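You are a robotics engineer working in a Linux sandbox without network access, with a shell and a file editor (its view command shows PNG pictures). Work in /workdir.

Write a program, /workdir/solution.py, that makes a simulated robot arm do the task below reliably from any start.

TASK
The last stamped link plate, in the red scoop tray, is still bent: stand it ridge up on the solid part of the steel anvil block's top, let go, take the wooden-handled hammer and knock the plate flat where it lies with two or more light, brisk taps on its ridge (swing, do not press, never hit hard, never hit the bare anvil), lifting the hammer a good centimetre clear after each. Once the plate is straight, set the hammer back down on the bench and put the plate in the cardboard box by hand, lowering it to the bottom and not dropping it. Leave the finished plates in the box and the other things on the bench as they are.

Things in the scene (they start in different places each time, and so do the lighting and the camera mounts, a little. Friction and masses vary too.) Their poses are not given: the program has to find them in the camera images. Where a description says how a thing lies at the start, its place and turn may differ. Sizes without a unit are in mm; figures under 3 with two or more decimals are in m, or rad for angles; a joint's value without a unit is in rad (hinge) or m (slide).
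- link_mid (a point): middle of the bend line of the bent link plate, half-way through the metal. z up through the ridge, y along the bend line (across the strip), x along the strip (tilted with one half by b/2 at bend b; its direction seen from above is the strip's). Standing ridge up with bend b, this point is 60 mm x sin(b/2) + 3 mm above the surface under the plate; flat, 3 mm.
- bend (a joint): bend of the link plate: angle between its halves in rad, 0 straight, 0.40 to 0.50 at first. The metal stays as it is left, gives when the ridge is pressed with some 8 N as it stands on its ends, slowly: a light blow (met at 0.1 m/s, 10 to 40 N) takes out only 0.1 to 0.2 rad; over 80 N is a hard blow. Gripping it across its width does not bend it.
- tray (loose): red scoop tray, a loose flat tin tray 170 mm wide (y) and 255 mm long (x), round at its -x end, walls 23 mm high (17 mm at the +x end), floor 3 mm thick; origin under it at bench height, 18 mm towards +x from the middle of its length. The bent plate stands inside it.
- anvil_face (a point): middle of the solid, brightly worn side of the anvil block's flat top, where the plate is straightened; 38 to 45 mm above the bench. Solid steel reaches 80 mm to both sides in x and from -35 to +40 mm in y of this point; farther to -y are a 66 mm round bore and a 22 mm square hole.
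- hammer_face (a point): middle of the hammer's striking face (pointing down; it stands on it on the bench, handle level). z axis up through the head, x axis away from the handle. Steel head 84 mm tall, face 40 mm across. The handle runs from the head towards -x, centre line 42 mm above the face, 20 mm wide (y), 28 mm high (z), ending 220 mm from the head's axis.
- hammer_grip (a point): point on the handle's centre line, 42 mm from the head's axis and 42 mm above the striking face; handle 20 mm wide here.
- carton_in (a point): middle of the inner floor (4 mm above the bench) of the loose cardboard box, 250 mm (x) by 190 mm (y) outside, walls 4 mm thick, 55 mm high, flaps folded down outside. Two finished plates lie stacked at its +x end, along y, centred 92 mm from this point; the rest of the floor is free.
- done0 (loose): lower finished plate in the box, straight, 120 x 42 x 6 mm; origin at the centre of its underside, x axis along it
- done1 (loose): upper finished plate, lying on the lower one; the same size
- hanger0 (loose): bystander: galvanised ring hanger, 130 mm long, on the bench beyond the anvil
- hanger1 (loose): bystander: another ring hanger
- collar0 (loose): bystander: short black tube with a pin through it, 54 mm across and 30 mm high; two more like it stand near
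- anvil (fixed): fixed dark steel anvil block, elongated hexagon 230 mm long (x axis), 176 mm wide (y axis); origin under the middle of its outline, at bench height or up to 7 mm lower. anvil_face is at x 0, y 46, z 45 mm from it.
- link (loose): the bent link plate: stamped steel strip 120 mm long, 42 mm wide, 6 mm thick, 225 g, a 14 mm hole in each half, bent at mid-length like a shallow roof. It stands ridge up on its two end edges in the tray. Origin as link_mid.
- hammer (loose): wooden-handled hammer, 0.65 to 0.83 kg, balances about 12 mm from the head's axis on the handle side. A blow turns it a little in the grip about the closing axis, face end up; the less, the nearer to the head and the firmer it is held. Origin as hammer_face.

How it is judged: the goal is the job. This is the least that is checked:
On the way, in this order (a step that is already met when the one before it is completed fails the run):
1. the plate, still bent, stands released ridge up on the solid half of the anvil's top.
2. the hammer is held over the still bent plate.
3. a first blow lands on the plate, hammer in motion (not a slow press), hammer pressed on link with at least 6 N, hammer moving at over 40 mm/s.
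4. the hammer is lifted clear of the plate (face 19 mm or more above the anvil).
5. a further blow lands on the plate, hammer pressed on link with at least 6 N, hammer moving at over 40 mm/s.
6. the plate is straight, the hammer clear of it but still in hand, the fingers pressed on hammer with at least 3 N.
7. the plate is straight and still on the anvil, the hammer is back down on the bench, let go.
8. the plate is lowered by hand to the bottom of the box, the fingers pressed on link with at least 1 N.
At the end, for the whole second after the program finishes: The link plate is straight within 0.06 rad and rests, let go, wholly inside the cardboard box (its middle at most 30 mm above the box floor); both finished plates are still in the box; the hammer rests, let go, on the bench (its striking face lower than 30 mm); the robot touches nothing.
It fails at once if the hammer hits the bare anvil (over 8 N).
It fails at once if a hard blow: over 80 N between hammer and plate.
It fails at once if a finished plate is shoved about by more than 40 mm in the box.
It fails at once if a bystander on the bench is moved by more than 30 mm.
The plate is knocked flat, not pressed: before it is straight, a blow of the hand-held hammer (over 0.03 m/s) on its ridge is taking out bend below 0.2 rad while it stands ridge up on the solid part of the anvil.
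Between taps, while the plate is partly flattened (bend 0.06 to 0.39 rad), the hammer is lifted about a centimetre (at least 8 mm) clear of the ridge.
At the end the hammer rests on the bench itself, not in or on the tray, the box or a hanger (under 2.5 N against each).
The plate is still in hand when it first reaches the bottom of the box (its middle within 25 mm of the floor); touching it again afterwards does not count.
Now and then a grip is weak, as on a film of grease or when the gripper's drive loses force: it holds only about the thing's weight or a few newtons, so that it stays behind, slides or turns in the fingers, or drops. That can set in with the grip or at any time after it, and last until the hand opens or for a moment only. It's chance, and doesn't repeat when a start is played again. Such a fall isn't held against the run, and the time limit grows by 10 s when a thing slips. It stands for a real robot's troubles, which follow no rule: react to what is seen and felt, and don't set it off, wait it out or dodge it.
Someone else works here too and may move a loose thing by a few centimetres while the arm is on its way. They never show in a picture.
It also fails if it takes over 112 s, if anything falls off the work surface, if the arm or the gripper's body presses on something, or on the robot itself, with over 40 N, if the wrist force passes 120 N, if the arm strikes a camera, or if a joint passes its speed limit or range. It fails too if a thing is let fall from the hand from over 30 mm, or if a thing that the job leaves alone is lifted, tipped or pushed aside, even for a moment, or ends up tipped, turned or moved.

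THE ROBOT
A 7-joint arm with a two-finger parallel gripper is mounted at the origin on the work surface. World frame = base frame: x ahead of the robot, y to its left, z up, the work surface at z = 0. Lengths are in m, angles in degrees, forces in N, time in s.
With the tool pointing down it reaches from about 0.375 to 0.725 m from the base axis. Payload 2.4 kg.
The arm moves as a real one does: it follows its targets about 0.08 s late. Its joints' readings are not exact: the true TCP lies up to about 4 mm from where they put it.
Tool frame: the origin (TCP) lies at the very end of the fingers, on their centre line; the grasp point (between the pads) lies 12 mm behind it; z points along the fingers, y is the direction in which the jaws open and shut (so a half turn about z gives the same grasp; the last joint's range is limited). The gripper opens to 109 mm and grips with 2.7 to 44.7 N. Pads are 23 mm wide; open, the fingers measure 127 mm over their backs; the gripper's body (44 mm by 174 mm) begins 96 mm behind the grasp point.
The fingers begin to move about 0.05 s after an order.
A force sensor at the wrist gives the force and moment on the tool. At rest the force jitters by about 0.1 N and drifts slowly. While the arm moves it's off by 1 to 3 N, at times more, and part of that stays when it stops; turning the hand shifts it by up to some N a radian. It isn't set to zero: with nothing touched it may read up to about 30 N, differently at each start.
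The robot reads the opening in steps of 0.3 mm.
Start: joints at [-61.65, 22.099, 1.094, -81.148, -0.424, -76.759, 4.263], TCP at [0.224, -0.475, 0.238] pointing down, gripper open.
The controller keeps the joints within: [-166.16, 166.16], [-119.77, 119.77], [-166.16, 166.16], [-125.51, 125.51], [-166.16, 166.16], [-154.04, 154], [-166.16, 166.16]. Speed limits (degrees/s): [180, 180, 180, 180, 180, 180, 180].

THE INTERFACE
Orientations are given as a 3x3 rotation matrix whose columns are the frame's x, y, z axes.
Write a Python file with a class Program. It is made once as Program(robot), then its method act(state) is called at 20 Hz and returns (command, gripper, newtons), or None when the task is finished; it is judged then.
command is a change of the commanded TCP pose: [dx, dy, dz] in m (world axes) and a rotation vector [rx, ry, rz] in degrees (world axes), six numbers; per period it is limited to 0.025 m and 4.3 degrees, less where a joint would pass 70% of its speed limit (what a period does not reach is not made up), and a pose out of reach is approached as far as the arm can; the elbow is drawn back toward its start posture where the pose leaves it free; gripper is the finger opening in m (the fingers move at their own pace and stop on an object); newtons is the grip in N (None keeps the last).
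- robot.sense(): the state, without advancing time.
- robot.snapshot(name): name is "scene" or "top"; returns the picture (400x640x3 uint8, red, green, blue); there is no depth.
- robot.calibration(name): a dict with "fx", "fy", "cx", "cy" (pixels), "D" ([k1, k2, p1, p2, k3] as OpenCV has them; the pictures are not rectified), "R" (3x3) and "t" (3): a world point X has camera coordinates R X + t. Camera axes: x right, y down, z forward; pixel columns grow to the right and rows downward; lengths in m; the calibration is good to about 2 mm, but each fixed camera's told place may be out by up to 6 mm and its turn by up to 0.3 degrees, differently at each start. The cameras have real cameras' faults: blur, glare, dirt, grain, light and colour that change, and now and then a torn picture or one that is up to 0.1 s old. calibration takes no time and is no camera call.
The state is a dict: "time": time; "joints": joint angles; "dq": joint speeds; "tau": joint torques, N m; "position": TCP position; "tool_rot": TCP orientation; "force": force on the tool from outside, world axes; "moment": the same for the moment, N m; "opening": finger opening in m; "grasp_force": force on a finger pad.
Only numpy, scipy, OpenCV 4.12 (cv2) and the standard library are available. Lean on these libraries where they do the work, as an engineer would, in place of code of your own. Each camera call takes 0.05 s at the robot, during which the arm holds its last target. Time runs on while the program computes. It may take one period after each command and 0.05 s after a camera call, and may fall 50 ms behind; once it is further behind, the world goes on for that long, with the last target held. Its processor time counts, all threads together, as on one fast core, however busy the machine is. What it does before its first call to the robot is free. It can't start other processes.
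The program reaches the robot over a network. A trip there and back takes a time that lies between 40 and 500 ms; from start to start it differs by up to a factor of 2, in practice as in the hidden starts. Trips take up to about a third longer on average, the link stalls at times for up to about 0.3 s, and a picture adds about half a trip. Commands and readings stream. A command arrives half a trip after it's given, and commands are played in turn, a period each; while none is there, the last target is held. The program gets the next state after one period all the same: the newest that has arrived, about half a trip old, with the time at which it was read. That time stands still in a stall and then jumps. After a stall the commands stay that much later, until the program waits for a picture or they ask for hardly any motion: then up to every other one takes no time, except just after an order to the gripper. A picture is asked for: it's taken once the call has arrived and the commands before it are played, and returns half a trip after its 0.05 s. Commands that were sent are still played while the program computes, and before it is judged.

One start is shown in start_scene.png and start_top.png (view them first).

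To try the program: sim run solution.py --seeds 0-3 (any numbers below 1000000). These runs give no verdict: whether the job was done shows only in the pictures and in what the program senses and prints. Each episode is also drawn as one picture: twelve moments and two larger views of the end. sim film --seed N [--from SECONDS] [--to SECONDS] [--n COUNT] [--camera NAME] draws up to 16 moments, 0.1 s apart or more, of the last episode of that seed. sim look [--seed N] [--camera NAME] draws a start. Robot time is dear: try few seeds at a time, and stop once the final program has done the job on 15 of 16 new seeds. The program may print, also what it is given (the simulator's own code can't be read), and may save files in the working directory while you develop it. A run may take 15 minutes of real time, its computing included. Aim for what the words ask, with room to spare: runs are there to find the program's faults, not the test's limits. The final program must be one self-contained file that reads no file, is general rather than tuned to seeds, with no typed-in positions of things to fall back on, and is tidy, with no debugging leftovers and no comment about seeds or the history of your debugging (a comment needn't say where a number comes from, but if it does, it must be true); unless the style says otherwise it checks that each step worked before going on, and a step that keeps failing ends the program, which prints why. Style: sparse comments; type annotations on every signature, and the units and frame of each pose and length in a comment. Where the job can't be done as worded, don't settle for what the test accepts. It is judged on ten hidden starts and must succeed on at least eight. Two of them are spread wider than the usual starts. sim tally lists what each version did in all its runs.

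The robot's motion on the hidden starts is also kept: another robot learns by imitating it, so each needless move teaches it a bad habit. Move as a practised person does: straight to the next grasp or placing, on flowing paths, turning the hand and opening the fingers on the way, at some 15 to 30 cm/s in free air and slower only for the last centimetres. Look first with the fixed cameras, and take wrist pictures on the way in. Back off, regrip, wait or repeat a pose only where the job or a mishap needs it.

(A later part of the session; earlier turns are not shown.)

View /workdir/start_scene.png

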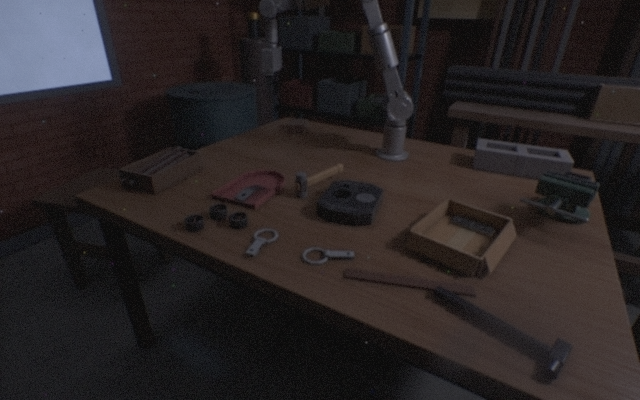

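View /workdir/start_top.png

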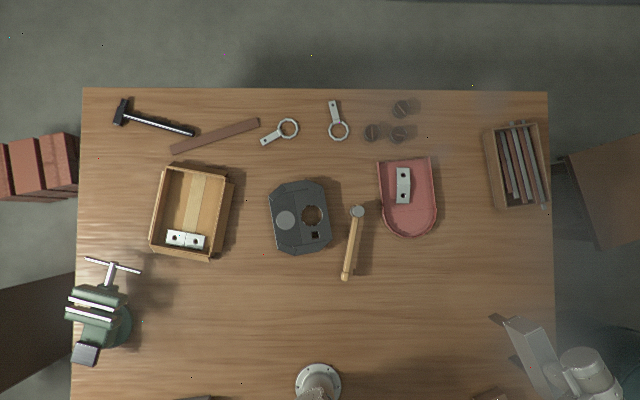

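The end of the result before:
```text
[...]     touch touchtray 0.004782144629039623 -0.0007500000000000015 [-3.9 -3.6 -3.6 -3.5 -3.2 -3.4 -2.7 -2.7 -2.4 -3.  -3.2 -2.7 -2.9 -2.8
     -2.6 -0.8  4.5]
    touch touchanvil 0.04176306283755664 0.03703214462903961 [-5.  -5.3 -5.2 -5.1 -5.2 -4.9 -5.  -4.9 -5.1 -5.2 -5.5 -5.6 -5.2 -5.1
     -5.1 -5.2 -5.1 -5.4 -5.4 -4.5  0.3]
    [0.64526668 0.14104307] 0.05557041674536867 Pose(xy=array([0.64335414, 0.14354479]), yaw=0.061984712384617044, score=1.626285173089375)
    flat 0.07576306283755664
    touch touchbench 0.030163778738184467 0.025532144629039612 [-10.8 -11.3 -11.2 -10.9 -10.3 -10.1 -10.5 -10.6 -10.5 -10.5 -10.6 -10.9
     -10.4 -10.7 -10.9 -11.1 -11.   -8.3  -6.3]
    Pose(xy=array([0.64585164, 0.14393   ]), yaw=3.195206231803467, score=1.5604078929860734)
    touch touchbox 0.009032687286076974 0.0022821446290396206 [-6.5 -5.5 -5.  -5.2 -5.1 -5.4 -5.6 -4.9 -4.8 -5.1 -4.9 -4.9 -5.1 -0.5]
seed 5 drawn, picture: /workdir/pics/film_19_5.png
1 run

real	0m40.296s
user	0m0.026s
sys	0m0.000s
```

View /workdir/pics/film_19_5.png

```bash
cd /workdir; cat > lg.py <<'E'
import pickle,sys,numpy as np
d=pickle.load(open(sys.argv[1],'rb'))
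for i,l in enumerate(d['log']):
    if any(l['tag'].startswith(a) for a in sys.argv[2:]):
        print(i,l['tag'],'%.3f cz %.1f z %.1f'%(l['time'],l['cmd'][2]*1e3,l['position'][2]*1e3),'F %.1f %.1f %.1f'%tuple(l['force']),'M %.3f %.3f %.3f'%tuple(l['moment']),'o %.1f g %.1f'%(l['opening']*1e3,l['grasp_force']))
E
python3 lg.py exp.pkl touchtray touchanvil close2 blow | awk '1'; python3 - <<'E'
import pickle,cv2,numpy as np
d=pickle.load(open('exp.pkl','rb'))
T=[np.hstack([p[1][60:400,150:550],p[2][20:360,130:530]]) for p in d['pics']]
T+=[T[0]*0]*(-len(T)%3)
cv2.imwrite('z.png',np.vstack([np.hstack(T[i:i+3]) for i in range(0,len(T),3)])[...,::-1])
E
```

View /workdir/z.png

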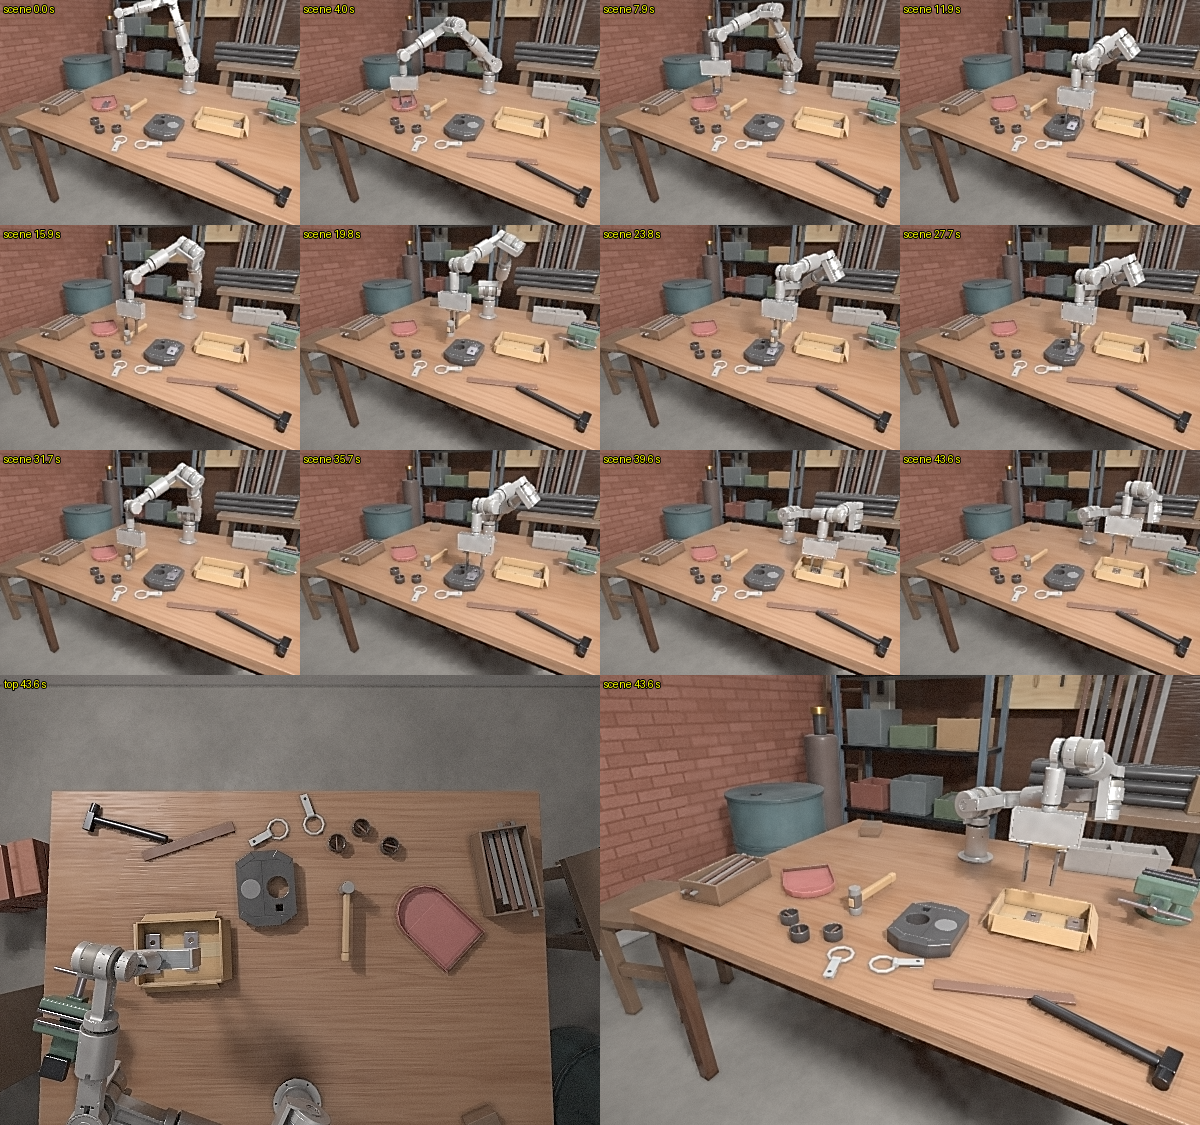

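```text
52 touchtray 3.575 cz 11.2 z 27.6 F 5.1 -16.8 -3.6 M -0.968 -0.172 -0.520 o 75.0 g 0.0
53 touchtray 3.642 cz 10.5 z 20.6 F 4.4 -16.2 -3.9 M -0.961 -0.167 -0.517 o 75.0 g 0.0
54 touchtray 3.683 cz 9.7 z 17.5 F 4.9 -16.0 -3.6 M -0.963 -0.174 -0.522 o 75.0 g 0.0
55 touchtray 3.683 cz 9.0 z 17.5 F 4.9 -16.0 -3.6 M -0.963 -0.174 -0.522 o 75.0 g 0.0
56 touchtray 3.792 cz 8.2 z 13.5 F 4.7 -16.9 -3.5 M -0.977 -0.164 -0.520 o 75.0 g 0.0
57 touchtray 3.842 cz 7.5 z 13.0 F 4.4 -16.9 -3.2 M -0.975 -0.160 -0.525 o 75.0 g 0.0
58 touchtray 3.892 cz 6.7 z 12.4 F 4.7 -16.3 -3.4 M -0.965 -0.175 -0.518 o 75.0 g 0.0
59 touchtray 3.942 cz 6.0 z 11.9 F 4.4 -16.6 -2.7 M -0.968 -0.167 -0.518 o 75.0 g 0.0
60 touchtray 3.992 cz 5.2 z 11.1 F 4.6 -16.4 -2.7 M -0.969 -0.181 -0.521 o 75.0 g 0.0
61 touchtray 4.042 cz 4.5 z 10.2 F 5.0 -17.0 -2.4 M -0.970 -0.180 -0.515 o 75.0 g 0.0
62 touchtray 4.092 cz 3.7 z 9.3 F 4.6 -16.6 -3.0 M -0.968 -0.179 -0.514 o 75.0 g 0.0
63 touchtray 4.133 cz 3.0 z 8.6 F 4.2 -16.2 -3.2 M -0.969 -0.171 -0.511 o 75.0 g 0.0
64 touchtray 4.192 cz 2.2 z 7.6 F 4.5 -16.5 -2.7 M -0.973 -0.164 -0.513 o 75.0 g 0.0
65 touchtray 4.242 cz 1.5 z 6.8 F 5.1 -16.5 -2.9 M -0.965 -0.177 -0.513 o 75.0 g 0.0
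66 touchtray 4.292 cz 0.7 z 6.0 F 4.5 -16.6 -2.8 M -0.970 -0.174 -0.517 o 75.0 g 0.0
67 touchtray 4.333 cz -0.0 z 5.4 F 4.4 -16.7 -2.6 M -0.996 -0.155 -0.511 o 75.0 g 0.0
68 touchtray 4.392 cz -0.8 z 4.9 F 4.1 -16.8 -0.8 M -1.127 -0.103 -0.539 o 75.0 g 0.8
69 touchtray 4.442 cz -0.8 z 4.8 F 4.1 -16.0 4.5 M -1.162 -0.154 -0.527 o 75.0 g 3.7
70 touchtray 4.492 cz -0.8 z 4.7 F 2.4 -14.3 8.9 M -0.982 0.049 -0.554 o 75.0 g 5.8
71 touchtray 4.550 cz -0.8 z 4.6 F 1.1 -13.2 13.1 M -0.811 0.236 -0.588 o 75.0 g 7.9
72 touchtray 4.583 cz -0.8 z 4.6 F 0.1 -13.6 14.9 M -1.012 0.481 -0.668 o 75.0 g 8.9
73 touchtray 4.642 cz -0.8 z 4.5 F -0.3 -12.3 17.5 M -0.847 0.510 -0.657 o 75.0 g 10.3
74 touchtray 4.692 cz -0.8 z 4.4 F 0.4 -12.8 19.8 M -0.776 0.470 -0.671 o 75.0 g 11.4
75 touchtray 4.742 cz -0.8 z 4.4 F 0.1 -12.2 20.7 M -0.607 0.516 -0.664 o 75.0 g 11.8
76 touchtray 4.800 cz -0.8 z 4.4 F -0.1 -12.3 20.4 M -0.592 0.536 -0.666 o 75.0 g 11.7
77 touchtray 4.825 cz 5.3 z 4.4 F -0.1 -12.3 20.4 M -0.590 0.536 -0.665 o 75.0 g 11.7
162 touchanvil 9.708 cz 52.0 z 63.3 F 5.5 -16.9 -5.4 M -0.965 -0.222 -0.275 o 41.7 g 25.0
163 touchanvil 9.758 cz 51.3 z 59.1 F 5.5 -17.1 -5.0 M -0.977 -0.277 -0.274 o 41.7 g 25.0
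164 touchanvil 9.808 cz 50.5 z 56.1 F 4.5 -17.3 -5.3 M -0.950 -0.207 -0.273 o 41.7 g 25.0
165 touchanvil 9.858 cz 49.8 z 54.5 F 4.6 -17.6 -5.2 M -1.048 -0.196 -0.275 o 41.7 g 25.0
166 touchanvil 9.892 cz 49.0 z 54.0 F 4.4 -16.4 -5.1 M -0.927 -0.207 -0.278 o 41.7 g 25.0
167 touchanvil 9.958 cz 48.3 z 53.5 F 4.4 -16.8 -5.2 M -0.965 -0.218 -0.278 o 41.7 g 25.0
168 touchanvil 10.008 cz 47.5 z 52.9 F 4.6 -17.0 -4.9 M -0.959 -0.217 -0.272 o 41.7 g 25.0
169 touchanvil 10.058 cz 46.8 z 52.0 F 4.9 -17.4 -5.0 M -0.963 -0.232 -0.278 o 41.7 g 25.0
170 touchanvil 10.100 cz 46.0 z 51.3 F 4.5 -16.8 -4.9 M -0.960 -0.212 -0.278 o 41.7 g 25.0
171 touchanvil 10.158 cz 45.3 z 50.3 F 4.6 -17.0 -5.1 M -0.955 -0.212 -0.273 o 41.7 g 25.0
172 touchanvil 10.208 cz 44.5 z 49.4 F 4.7 -17.0 -5.2 M -0.967 -0.223 -0.270 o 41.7 g 25.0
173 touchanvil 10.258 cz 43.8 z 48.6 F 4.6 -17.4 -5.5 M -0.958 -0.210 -0.277 o 41.7 g 25.0
174 touchanvil 10.300 cz 43.0 z 47.9 F 4.5 -17.0 -5.6 M -0.966 -0.226 -0.277 o 41.7 g 25.0
175 touchanvil 10.358 cz 42.3 z 47.0 F 4.5 -16.9 -5.2 M -0.974 -0.226 -0.275 o 41.7 g 25.0
176 touchanvil 10.408 cz 41.5 z 46.2 F 4.6 -16.9 -5.1 M -0.966 -0.223 -0.277 o 41.7 g 25.0
177 touchanvil 10.442 cz 40.8 z 45.7 F 4.4 -16.6 -5.1 M -0.964 -0.218 -0.280 o 41.7 g 25.0
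178 touchanvil 10.508 cz 40.0 z 44.7 F 4.4 -16.9 -5.2 M -0.937 -0.214 -0.275 o 41.7 g 25.0
179 touchanvil 10.558 cz 39.3 z 44.0 F 4.5 -17.0 -5.1 M -0.958 -0.223 -0.274 o 41.7 g 25.0
180 touchanvil 10.608 cz 38.5 z 43.2 F 4.6 -16.8 -5.4 M -0.959 -0.222 -0.277 o 41.7 g 25.0
181 touchanvil 10.658 cz 37.8 z 42.4 F 4.6 -16.9 -5.4 M -0.964 -0.210 -0.272 o 41.7 g 25.0
182 touchanvil 10.700 cz 37.0 z 41.8 F 4.2 -17.0 -4.5 M -0.939 -0.225 -0.273 o 41.7 g 25.3
183 touchanvil 10.750 cz 37.0 z 41.8 F 4.6 -15.9 0.3 M -0.866 -0.271 -0.279 o 41.7 g 28.0
184 touchanvil 10.808 cz 37.0 z 41.7 F 4.7 -15.6 2.4 M -0.879 -0.277 -0.283 o 41.7 g 29.1
185 touchanvil 10.858 cz 37.0 z 41.7 F 3.7 -14.9 5.7 M -0.820 -0.045 -0.299 o 41.7 g 31.1
186 touchanvil 10.908 cz 37.0 z 41.7 F 2.6 -14.6 8.5 M -0.784 0.122 -0.301 o 41.7 g 32.7
187 touchanvil 10.958 cz 37.0 z 41.6 F 2.0 -14.2 11.3 M -0.771 0.269 -0.314 o 41.7 g 34.2
188 touchanvil 11.008 cz 37.0 z 41.6 F 1.7 -14.2 11.9 M -0.760 0.357 -0.315 o 41.7 g 34.7
189 touchanvil 11.058 cz 37.0 z 41.6 F 1.5 -14.3 12.2 M -0.771 0.378 -0.322 o 41.7 g 34.8
190 touchanvil 11.117 cz 37.0 z 41.6 F 1.6 -14.2 12.4 M -0.770 0.396 -0.321 o 41.7 g 34.8
191 touchanvil 11.158 cz 42.3 z 41.6 F 1.5 -14.0 12.2 M -0.754 0.397 -0.322 o 41.7 g 34.8
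273 close2 16.450 cz 29.8 z 28.5 F 5.0 -17.1 -3.1 M -0.955 -0.221 -0.220 o 65.0 g 0.0
274 close2 16.500 cz 29.8 z 28.8 F 4.9 -17.0 -2.9 M -0.964 -0.240 -0.223 o 65.0 g 0.0
275 close2 16.550 cz 29.8 z 29.1 F 4.6 -17.3 -3.3 M -0.957 -0.231 -0.228 o 65.0 g 0.0
276 close2 16.583 cz 29.8 z 29.3 F 4.9 -16.9 -3.5 M -0.957 -0.234 -0.225 o 65.0 g 0.0
277 close2 16.650 cz 29.8 z 29.5 F 4.6 -17.0 -2.9 M -0.959 -0.219 -0.219 o 65.0 g 0.0
278 close2 16.700 cz 29.8 z 29.7 F 4.6 -17.1 -3.0 M -0.954 -0.222 -0.226 o 65.0 g 0.0
279 close2 16.750 cz 29.8 z 29.8 F 4.5 -17.1 -2.9 M -0.956 -0.219 -0.228 o 65.0 g 0.0
280 close2 16.783 cz 29.8 z 29.8 F 4.5 -17.1 -3.0 M -0.956 -0.220 -0.230 o 63.9 g 0.0
281 close2 16.850 cz 29.8 z 29.9 F 4.6 -17.2 -3.1 M -0.953 -0.219 -0.235 o 57.1 g 0.0
282 close2 16.900 cz 29.8 z 29.9 F 4.5 -17.2 -3.0 M -0.964 -0.216 -0.225 o 50.3 g 0.0
283 close2 16.933 cz 29.8 z 30.0 F 4.6 -17.2 -2.8 M -0.959 -0.222 -0.228 o 45.4 g 0.0
284 close2 16.992 cz 29.8 z 30.0 F 4.6 -17.1 -2.9 M -0.963 -0.216 -0.234 o 36.9 g 0.0
285 close2 17.050 cz 29.8 z 30.0 F 4.9 -18.8 -2.8 M -1.171 -0.204 -0.230 o 28.4 g 0.2
286 close2 17.075 cz 29.8 z 30.0 F 4.9 -18.7 -3.6 M -1.211 -0.178 -0.230 o 24.7 g 0.5
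287 close2 17.150 cz 29.8 z 30.0 F 4.6 -18.2 -2.9 M -1.208 -0.108 -0.225 o 19.9 g 44.1
288 close2 17.200 cz 29.8 z 30.0 F 4.2 -18.0 -3.5 M -1.223 -0.091 -0.239 o 19.9 g 44.1
289 close2 17.250 cz 29.8 z 30.0 F 4.2 -18.0 -3.3 M -1.225 -0.079 -0.260 o 19.9 g 44.1
290 close2 17.300 cz 29.8 z 30.0 F 4.2 -18.0 -3.4 M -1.218 -0.067 -0.260 o 19.9 g 44.1
291 close2 17.333 cz 29.8 z 30.0 F 4.2 -18.0 -3.5 M -1.226 -0.070 -0.261 o 19.9 g 44.1
292 close2 17.400 cz 29.8 z 30.0 F 3.9 -18.0 -3.6 M -1.225 -0.074 -0.265 o 19.9 g 44.1
293 close2 17.425 cz 29.8 z 30.0 F 4.0 -18.2 -3.8 M -1.259 -0.056 -0.267 o 19.9 g 44.1
294 close2 17.492 cz 29.8 z 30.0 F 3.9 -18.2 -3.8 M -1.276 -0.048 -0.274 o 19.9 g 44.1
295 close2 17.550 cz 29.8 z 30.0 F 3.9 -18.3 -3.7 M -1.275 -0.054 -0.268 o 19.9 g 44.1
296 close2 17.592 cz 29.8 z 30.0 F 3.9 -18.3 -4.0 M -1.285 -0.049 -0.265 o 19.9 g 44.1
297 close2 17.650 cz 29.8 z 29.9 F 3.7 -18.2 -4.2 M -1.294 -0.043 -0.269 o 19.9 g 44.1
298 close2 17.692 cz 29.8 z 29.9 F 3.8 -18.2 -4.2 M -1.296 -0.041 -0.267 o 19.9 g 44.1
299 close2 17.758 cz 29.8 z 29.9 F 4.0 -18.2 -4.5 M -1.293 -0.046 -0.266 o 19.9 g 44.1
300 close2 17.800 cz 29.8 z 29.9 F 4.0 -18.2 -4.4 M -1.306 -0.043 -0.264 o 19.9 g 44.1
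301 close2 17.850 cz 29.8 z 29.9 F 3.9 -18.3 -4.2 M -1.300 -0.047 -0.273 o 19.9 g 44.1
302 close2 17.900 cz 29.8 z 29.9 F 4.0 -18.3 -4.5 M -1.306 -0.054 -0.272 o 19.9 g 44.1
355 blow0.008 21.225 cz 108.3 z 111.0 F 4.8 -17.2 -10.5 M -0.970 0.005 -0.215 o 19.9 g 44.1
356 blow0.008 21.858 cz 103.3 z 111.0 F 4.7 -17.1 -10.4 M -0.957 0.002 -0.218 o 19.9 g 44.1
357 blow0.008 21.900 cz 98.3 z 111.0 F 4.8 -17.1 -10.6 M -0.961 0.009 -0.210 o 19.9 g 44.1
358 blow0.008 21.942 cz 93.3 z 111.0 F 4.8 -17.1 -10.6 M -0.955 0.004 -0.214 o 19.9 g 44.1
359 blow0.008 22.008 cz 88.3 z 110.9 F 4.5 -17.1 -9.7 M -0.930 0.026 -0.209 o 19.9 g 44.1
360 blow0.008 22.058 cz 83.8 z 109.8 F 4.8 -17.1 -10.2 M -0.957 -0.024 -0.214 o 19.9 g 44.1
361 blow0.008 22.108 cz 88.8 z 107.5 F 5.2 -16.2 -9.6 M -0.925 -0.003 -0.212 o 19.9 g 44.1
362 blow0.008 22.158 cz 93.8 z 103.5 F 5.2 -17.1 -9.8 M -0.992 -0.043 -0.220 o 19.9 g 44.1
363 blow0.008 22.208 cz 98.8 z 98.3 F 5.9 -17.0 -10.0 M -0.974 0.011 -0.219 o 19.9 g 44.1
364 blow0.008 22.258 cz 103.8 z 92.9 F 4.7 -16.6 -9.5 M -0.941 0.021 -0.213 o 19.9 g 44.1
365 blow0.008 22.308 cz 108.8 z 87.8 F 5.0 -17.4 -12.5 M -1.045 -0.052 -0.214 o 19.9 g 44.1
366 blow0.008 22.342 cz 110.8 z 86.6 F 2.8 -18.0 -6.0 M -1.156 -0.080 -0.262 o 19.9 g 44.1
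367 blow0.008 22.408 cz 110.8 z 88.3 F 5.9 -17.2 -12.3 M -0.989 -0.118 -0.212 o 19.9 g 44.1
368 blow0.008 22.458 cz 110.8 z 91.7 F 5.2 -16.7 -10.3 M -0.904 -0.085 -0.208 o 19.9 g 44.1
369 blow0.008 22.508 cz 110.8 z 95.7 F 3.3 -18.5 -11.8 M -1.011 0.123 -0.195 o 19.9 g 44.1
370 blow0.008 22.558 cz 110.8 z 100.6 F 5.5 -18.1 -11.1 M -0.918 -0.045 -0.241 o 19.9 g 44.1
371 blow0.008 22.608 cz 110.8 z 105.7 F 4.4 -17.3 -9.3 M -0.952 -0.017 -0.217 o 19.9 g 44.1
372 blow0.008 22.658 cz 110.8 z 108.8 F 4.9 -17.0 -9.1 M -0.955 -0.070 -0.221 o 19.9 g 44.1
373 blow0.008 22.708 cz 110.8 z 109.7 F 4.7 -16.8 -10.1 M -0.948 -0.024 -0.222 o 19.9 g 44.1
374 blow0.008 22.758 cz 110.8 z 109.8 F 4.7 -16.3 -10.9 M -0.806 0.054 -0.218 o 19.9 g 44.1
375 blow0.008 22.808 cz 110.8 z 109.9 F 4.8 -17.1 -10.6 M -0.973 -0.015 -0.224 o 19.9 g 44.1
376 blow0.008 22.850 cz 110.8 z 110.1 F 4.3 -17.2 -10.8 M -0.965 0.019 -0.217 o 19.9 g 44.1
377 blow0.008 22.908 cz 110.8 z 110.2 F 4.4 -16.6 -10.9 M -0.923 0.007 -0.215 o 19.9 g 44.1
378 blow0.008 22.958 cz 110.8 z 110.4 F 4.4 -16.8 -11.0 M -0.964 0.009 -0.224 o 19.9 g 44.1
379 blow0.004 23.008 cz 108.3 z 110.5 F 4.9 -17.0 -11.0 M -0.951 0.001 -0.219 o 19.9 g 44.1
380 blow0.004 23.067 cz 103.3 z 110.6 F 4.8 -17.1 -11.1 M -0.949 0.010 -0.224 o 19.9 g 44.1
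381 blow0.004 23.100 cz 98.3 z 110.7 F 4.8 -17.2 -11.0 M -0.952 0.004 -0.228 o 19.9 g 44.1
382 blow0.004 23.158 cz 93.3 z 110.8 F 4.3 -17.0 -10.9 M -0.956 0.009 -0.222 o 19.9 g 44.1
383 blow0.004 23.200 cz 88.3 z 110.8 F 4.4 -17.0 -10.8 M -0.957 0.009 -0.219 o 19.9 g 44.1
384 blow0.004 23.258 cz 83.3 z 110.8 F 3.3 -17.0 -10.9 M -0.957 0.135 -0.219 o 19.9 g 44.1
385 blow0.004 23.308 cz 79.8 z 110.3 F 3.8 -16.5 -9.3 M -0.911 -0.049 -0.232 o 19.9 g 44.1
386 blow0.004 23.350 cz 84.8 z 108.2 F 4.8 -17.1 -8.5 M -0.929 -0.110 -0.205 o 19.9 g 44.1
387 blow0.004 23.383 cz 89.8 z 105.2 F 5.0 -17.4 -9.3 M -0.963 -0.052 -0.237 o 19.9 g 44.1
388 blow0.004 23.450 cz 94.8 z 97.6 F 5.1 -17.3 -11.0 M -0.962 0.055 -0.230 o 19.9 g 44.1
389 blow0.004 23.500 cz 99.8 z 91.7 F 4.4 -15.9 -10.7 M -0.965 0.018 -0.228 o 19.9 g 44.1
390 blow0.004 23.550 cz 104.8 z 86.3 F 2.2 -15.7 -3.1 M -0.782 0.013 -0.211 o 19.9 g 44.1
391 blow0.004 23.608 cz 109.8 z 85.1 F 3.6 -17.5 -3.7 M -1.001 -0.220 -0.225 o 19.9 g 44.1
392 blow0.004 23.633 cz 110.8 z 85.3 F 3.9 -17.5 -7.3 M -0.967 -0.197 -0.225 o 19.9 g 44.1
393 blow0.004 23.692 cz 110.8 z 86.9 F 4.6 -17.0 -13.0 M -0.916 -0.111 -0.218 o 19.9 g 44.1
394 blow0.004 23.758 cz 110.8 z 91.4 F 1.9 -17.7 -12.5 M -1.033 0.353 -0.196 o 19.9 g 44.1
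395 blow0.004 23.800 cz 110.8 z 95.4 F 4.9 -17.0 -13.0 M -0.906 -0.058 -0.215 o 19.9 g 44.1
396 blow0.004 23.858 cz 110.8 z 102.1 F 4.1 -16.3 -11.0 M -0.937 -0.008 -0.210 o 19.9 g 44.1
397 blow0.004 23.900 cz 110.8 z 106.5 F 4.0 -16.4 -9.0 M -0.952 -0.004 -0.209 o 19.9 g 44.1
398 blow0.004 23.958 cz 110.8 z 109.6 F 4.2 -17.4 -9.0 M -0.952 -0.070 -0.225 o 19.9 g 44.1
399 blow0.004 24.008 cz 110.8 z 110.0 F 4.2 -17.1 -10.3 M -0.944 -0.001 -0.224 o 19.9 g 44.1
400 blow0.004 24.058 cz 110.8 z 110.0 F 4.4 -16.6 -10.8 M -0.923 0.069 -0.219 o 19.9 g 44.1
401 blow0.004 24.108 cz 110.8 z 110.0 F 5.0 -17.5 -10.9 M -0.929 -0.041 -0.216 o 19.9 g 44.1
402 blow0.004 24.150 cz 110.8 z 110.2 F 3.9 -17.8 -10.8 M -0.986 0.089 -0.224 o 19.9 g 44.1
403 blow0.004 24.208 cz 110.8 z 110.3 F 4.6 -17.4 -10.6 M -1.000 -0.033 -0.225 o 19.9 g 44.1
404 blow0.004 24.267 cz 110.8 z 110.5 F 4.8 -17.3 -10.6 M -0.973 -0.049 -0.225 o 19.9 g 44.1
405 blow0.001 24.308 cz 108.3 z 110.6 F 4.5 -17.0 -10.7 M -0.945 0.043 -0.225 o 19.9 g 44.1
406 blow0.001 24.350 cz 103.3 z 110.6 F 4.6 -17.1 -10.7 M -0.957 -0.013 -0.224 o 19.9 g 44.1
407 blow0.001 24.408 cz 98.3 z 110.7 F 4.5 -17.1 -10.7 M -0.964 0.030 -0.220 o 19.9 g 44.1
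408 blow0.001 24.458 cz 93.3 z 110.7 F 4.7 -17.0 -10.8 M -0.953 0.013 -0.221 o 19.9 g 44.1
409 blow0.001 24.508 cz 88.3 z 110.8 F 4.5 -17.2 -10.9 M -0.956 0.023 -0.227 o 19.9 g 44.1
410 blow0.001 24.558 cz 83.3 z 110.7 F 3.9 -17.3 -11.1 M -0.980 0.135 -0.227 o 19.9 g 44.1
411 blow0.001 24.600 cz 78.3 z 110.5 F 4.5 -16.8 -9.4 M -0.895 -0.020 -0.227 o 19.9 g 44.1
412 blow0.001 24.658 cz 76.8 z 107.6 F 5.3 -16.9 -9.1 M -0.981 -0.118 -0.210 o 19.9 g 44.1
413 blow0.001 24.700 cz 81.8 z 103.5 F 4.5 -16.9 -10.2 M -0.951 0.012 -0.233 o 19.9 g 44.1
414 blow0.001 24.750 cz 86.8 z 97.6 F 4.6 -17.0 -11.2 M -0.980 0.042 -0.225 o 19.9 g 44.1
415 blow0.001 24.817 cz 91.8 z 89.7 F 4.9 -17.4 -10.5 M -0.965 0.017 -0.220 o 19.9 g 44.1
416 blow0.001 24.867 cz 96.8 z 84.4 F 2.5 -16.5 -0.7 M -0.759 0.052 -0.219 o 19.9 g 44.1
417 blow0.001 24.908 cz 101.8 z 82.9 F 3.7 -17.8 2.1 M -0.940 -0.157 -0.046 o 19.9 g 44.7
418 blow0.001 24.942 cz 106.8 z 82.2 F 4.2 -17.3 -1.1 M -1.096 -0.232 -0.316 o 19.9 g 44.7
419 blow0.001 25.008 cz 110.8 z 82.5 F 6.5 -18.0 -9.4 M -1.150 -0.413 -0.236 o 19.9 g 44.7
420 blow0.001 25.058 cz 110.8 z 83.9 F 4.9 -17.8 -12.9 M -1.150 -0.031 -0.206 o 19.9 g 44.7
421 blow0.001 25.100 cz 110.8 z 86.7 F 2.5 -17.0 -11.7 M -0.861 0.463 -0.203 o 19.9 g 44.7
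422 blow0.001 25.142 cz 110.8 z 90.6 F 4.9 -18.0 -11.0 M -0.934 0.016 -0.197 o 19.9 g 44.7
423 blow0.001 25.200 cz 110.8 z 97.7 F 6.2 -17.7 -10.7 M -0.977 -0.102 -0.210 o 19.9 g 44.7
424 blow0.001 25.267 cz 110.8 z 105.4 F 4.5 -16.4 -9.3 M -0.900 0.093 -0.213 o 19.9 g 44.7
425 blow0.001 25.300 cz 110.8 z 108.1 F 5.1 -15.9 -9.1 M -0.716 -0.019 -0.138 o 19.9 g 44.7
426 blow0.001 25.358 cz 110.8 z 110.1 F 5.5 -17.2 -9.7 M -1.021 -0.094 -0.281 o 19.9 g 44.7
427 blow0.001 25.408 cz 110.8 z 110.2 F 4.2 -16.5 -10.6 M -0.928 0.079 -0.222 o 19.9 g 44.7
428 blow0.001 25.442 cz 110.8 z 110.2 F 4.8 -17.1 -11.2 M -0.951 0.010 -0.210 o 19.9 g 44.7
429 blow0.001 25.508 cz 110.8 z 110.3 F 4.5 -16.9 -10.8 M -0.946 0.026 -0.219 o 19.9 g 44.7
430 blow0.001 25.542 cz 110.8 z 110.3 F 4.6 -16.9 -10.7 M -0.958 -0.010 -0.222 o 19.9 g 44.7
431 blow0.001 25.600 cz 110.8 z 110.4 F 4.5 -17.1 -10.9 M -0.966 0.017 -0.219 o 19.9 g 44.7
432 blow-0.001 25.667 cz 108.3 z 110.5 F 4.9 -16.9 -10.7 M -0.958 0.014 -0.213 o 19.9 g 44.7
433 blow-0.001 25.708 cz 103.3 z 110.6 F 4.8 -16.9 -10.5 M -0.964 -0.009 -0.223 o 19.9 g 44.7
434 blow-0.001 25.750 cz 98.3 z 110.6 F 4.5 -16.9 -10.7 M -0.962 0.013 -0.219 o 19.9 g 44.7
435 blow-0.001 25.808 cz 93.3 z 110.7 F 4.5 -17.1 -10.8 M -0.956 0.008 -0.222 o 19.9 g 44.7
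436 blow-0.001 25.842 cz 88.3 z 110.7 F 4.7 -17.1 -10.7 M -0.961 0.016 -0.219 o 19.9 g 44.7
437 blow-0.001 25.900 cz 83.3 z 110.7 F 3.7 -17.0 -11.0 M -0.945 0.103 -0.220 o 19.9 g 44.7
438 blow-0.001 25.958 cz 78.3 z 110.3 F 4.7 -17.1 -8.9 M -0.922 -0.060 -0.214 o 19.9 g 44.7
439 blow-0.001 26.017 cz 74.8 z 106.8 F 5.4 -17.0 -9.1 M -0.932 -0.102 -0.184 o 19.9 g 44.7
440 blow-0.001 26.058 cz 79.8 z 102.5 F 4.0 -17.5 -9.4 M -0.998 0.001 -0.229 o 19.9 g 44.7
441 blow-0.001 26.108 cz 84.8 z 96.6 F 4.1 -17.0 -9.8 M -0.976 0.046 -0.217 o 19.9 g 44.7
442 blow-0.001 26.150 cz 89.8 z 91.7 F 3.0 -16.5 -10.3 M -0.948 0.027 -0.219 o 19.9 g 44.7
443 blow-0.001 26.208 cz 94.8 z 85.0 F 3.8 -17.1 -10.1 M -0.957 0.014 -0.225 o 19.9 g 44.7
444 blow-0.001 26.250 cz 99.8 z 81.2 F 0.9 -15.4 1.5 M -0.649 -0.079 -0.217 o 19.9 g 44.7
445 blow-0.001 26.308 cz 104.8 z 80.2 F 4.2 -17.6 -3.6 M -1.126 -0.193 -0.227 o 19.9 g 44.7
446 blow-0.001 26.358 cz 109.8 z 80.5 F 6.2 -18.2 -9.7 M -1.221 -0.330 -0.229 o 19.9 g 44.7
447 blow-0.001 26.408 cz 110.8 z 81.8 F 5.7 -17.8 -13.0 M -1.052 -0.073 -0.204 o 19.9 g 44.7
448 blow-0.001 26.467 cz 110.8 z 86.3 F 2.9 -16.6 -13.5 M -0.870 0.374 -0.201 o 19.9 g 44.7
449 blow-0.001 26.508 cz 110.8 z 90.8 F 5.2 -16.8 -12.0 M -1.009 -0.071 -0.211 o 19.9 g 44.7
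450 blow-0.001 26.558 cz 110.8 z 97.0 F 5.5 -16.6 -11.4 M -0.963 -0.069 -0.216 o 19.9 g 44.7
451 blow-0.001 26.600 cz 110.8 z 102.0 F 4.4 -15.6 -11.2 M -0.837 0.083 -0.217 o 19.9 g 44.7
452 blow-0.001 26.642 cz 110.8 z 106.4 F 4.9 -15.7 -9.9 M -0.802 -0.010 -0.200 o 19.9 g 44.7
453 blow-0.001 26.708 cz 110.8 z 110.1 F 4.7 -17.5 -9.5 M -0.991 -0.060 -0.220 o 19.9 g 44.7
454 blow-0.001 26.758 cz 110.8 z 110.5 F 4.6 -17.1 -10.6 M -0.950 0.015 -0.218 o 19.9 g 44.7
455 blow-0.001 26.808 cz 110.8 z 110.5 F 4.0 -17.2 -11.0 M -0.967 0.043 -0.211 o 19.9 g 44.7
456 blow-0.001 26.858 cz 110.8 z 110.5 F 5.1 -17.0 -10.8 M -0.958 -0.044 -0.218 o 19.9 g 44.7
457 blow-0.001 26.892 cz 110.8 z 110.5 F 4.3 -16.7 -10.6 M -0.935 0.057 -0.217 o 19.9 g 44.7
458 blow-0.001 26.950 cz 110.8 z 110.5 F 4.9 -16.9 -10.6 M -0.969 -0.036 -0.217 o 19.9 g 44.7
459 blow-0.001 27.017 cz 110.8 z 110.6 F 5.0 -17.0 -10.9 M -0.972 -0.026 -0.218 o 19.9 g 44.7
460 blow-0.003 27.058 cz 108.3 z 110.6 F 4.7 -17.0 -10.9 M -0.938 0.022 -0.208 o 19.9 g 44.7
461 blow-0.003 27.108 cz 103.3 z 110.7 F 4.9 -17.0 -10.7 M -0.956 -0.007 -0.222 o 19.9 g 44.7
462 blow-0.003 27.158 cz 98.3 z 110.8 F 4.7 -17.3 -10.5 M -0.954 -0.004 -0.212 o 19.9 g 44.7
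463 blow-0.003 27.192 cz 93.3 z 110.8 F 4.6 -16.8 -10.6 M -0.945 -0.007 -0.209 o 19.9 g 44.7
464 blow-0.003 27.250 cz 88.3 z 110.9 F 4.3 -17.1 -10.7 M -0.959 0.022 -0.218 o 19.9 g 44.7
465 blow-0.003 27.300 cz 83.3 z 110.9 F 4.0 -16.6 -10.9 M -0.930 0.094 -0.212 o 19.9 g 44.7
466 blow-0.003 27.367 cz 78.3 z 110.1 F 4.8 -16.7 -8.9 M -0.924 -0.072 -0.227 o 19.9 g 44.7
467 blow-0.003 27.400 cz 73.3 z 108.3 F 5.4 -17.4 -9.5 M -0.977 -0.115 -0.239 o 19.9 g 44.7
468 blow-0.003 27.458 cz 72.8 z 102.4 F 5.5 -16.9 -10.5 M -0.959 0.020 -0.231 o 19.9 g 44.7
469 blow-0.003 27.508 cz 77.8 z 96.4 F 4.7 -16.9 -10.1 M -0.958 0.041 -0.222 o 19.9 g 44.7
470 blow-0.003 27.558 cz 82.8 z 90.6 F 4.8 -17.4 -9.8 M -1.024 0.007 -0.223 o 19.9 g 44.7
471 blow-0.003 27.608 cz 87.8 z 84.9 F 4.4 -18.0 -10.4 M -0.962 0.019 -0.229 o 19.9 g 44.7
472 blow-0.003 27.667 cz 92.8 z 79.1 F 1.2 -16.5 2.8 M -0.759 -0.124 -0.219 o 19.9 g 44.7
473 blow-0.003 27.708 cz 97.8 z 77.9 F 2.9 -17.9 1.5 M -1.069 -0.142 -0.230 o 19.9 g 44.7
474 blow-0.003 27.758 cz 102.8 z 77.4 F 4.2 -18.5 -4.5 M -1.242 -0.127 -0.288 o 19.9 g 44.7
475 blow-0.003 27.800 cz 107.8 z 77.5 F 5.8 -17.8 -7.4 M -1.143 -0.439 -0.278 o 19.9 g 44.7
476 blow-0.003 27.858 cz 110.8 z 79.1 F 5.6 -16.7 -13.4 M -0.912 -0.106 -0.191 o 19.9 g 44.7
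477 blow-0.003 27.900 cz 110.8 z 82.2 F 2.9 -15.4 -12.2 M -0.867 0.406 -0.185 o 19.9 g 44.7
478 blow-0.003 27.958 cz 110.8 z 88.6 F 6.0 -16.5 -10.7 M -1.010 -0.081 -0.275 o 19.9 g 44.7
479 blow-0.003 28.008 cz 110.8 z 94.9 F 4.9 -16.9 -9.6 M -0.935 -0.042 -0.206 o 19.9 g 44.7
480 blow-0.003 28.058 cz 110.8 z 100.9 F 3.7 -16.8 -9.4 M -0.951 -0.000 -0.221 o 19.9 g 44.7
481 blow-0.003 28.108 cz 110.8 z 106.2 F 4.6 -17.3 -9.7 M -0.968 0.003 -0.241 o 19.9 g 44.7
482 blow-0.003 28.158 cz 110.8 z 109.6 F 4.5 -17.0 -9.3 M -0.952 -0.033 -0.223 o 19.9 g 44.7
483 blow-0.003 28.208 cz 110.8 z 110.6 F 4.7 -16.9 -10.0 M -0.957 -0.032 -0.223 o 19.9 g 44.7
484 blow-0.003 28.250 cz 110.8 z 110.5 F 4.5 -16.7 -11.2 M -0.928 0.031 -0.213 o 19.9 g 44.7
485 blow-0.003 28.308 cz 110.8 z 110.6 F 4.9 -17.1 -10.7 M -0.957 -0.014 -0.216 o 19.9 g 44.7
486 blow-0.003 28.358 cz 110.8 z 110.5 F 4.4 -16.8 -11.0 M -0.926 0.060 -0.220 o 19.9 g 44.7
487 blow-0.003 28.408 cz 110.8 z 110.6 F 5.1 -17.2 -10.6 M -0.971 -0.038 -0.226 o 19.9 g 44.7
488 blow-0.003 28.458 cz 110.8 z 110.5 F 4.5 -17.0 -11.1 M -0.945 0.032 -0.217 o 19.9 g 44.7
```

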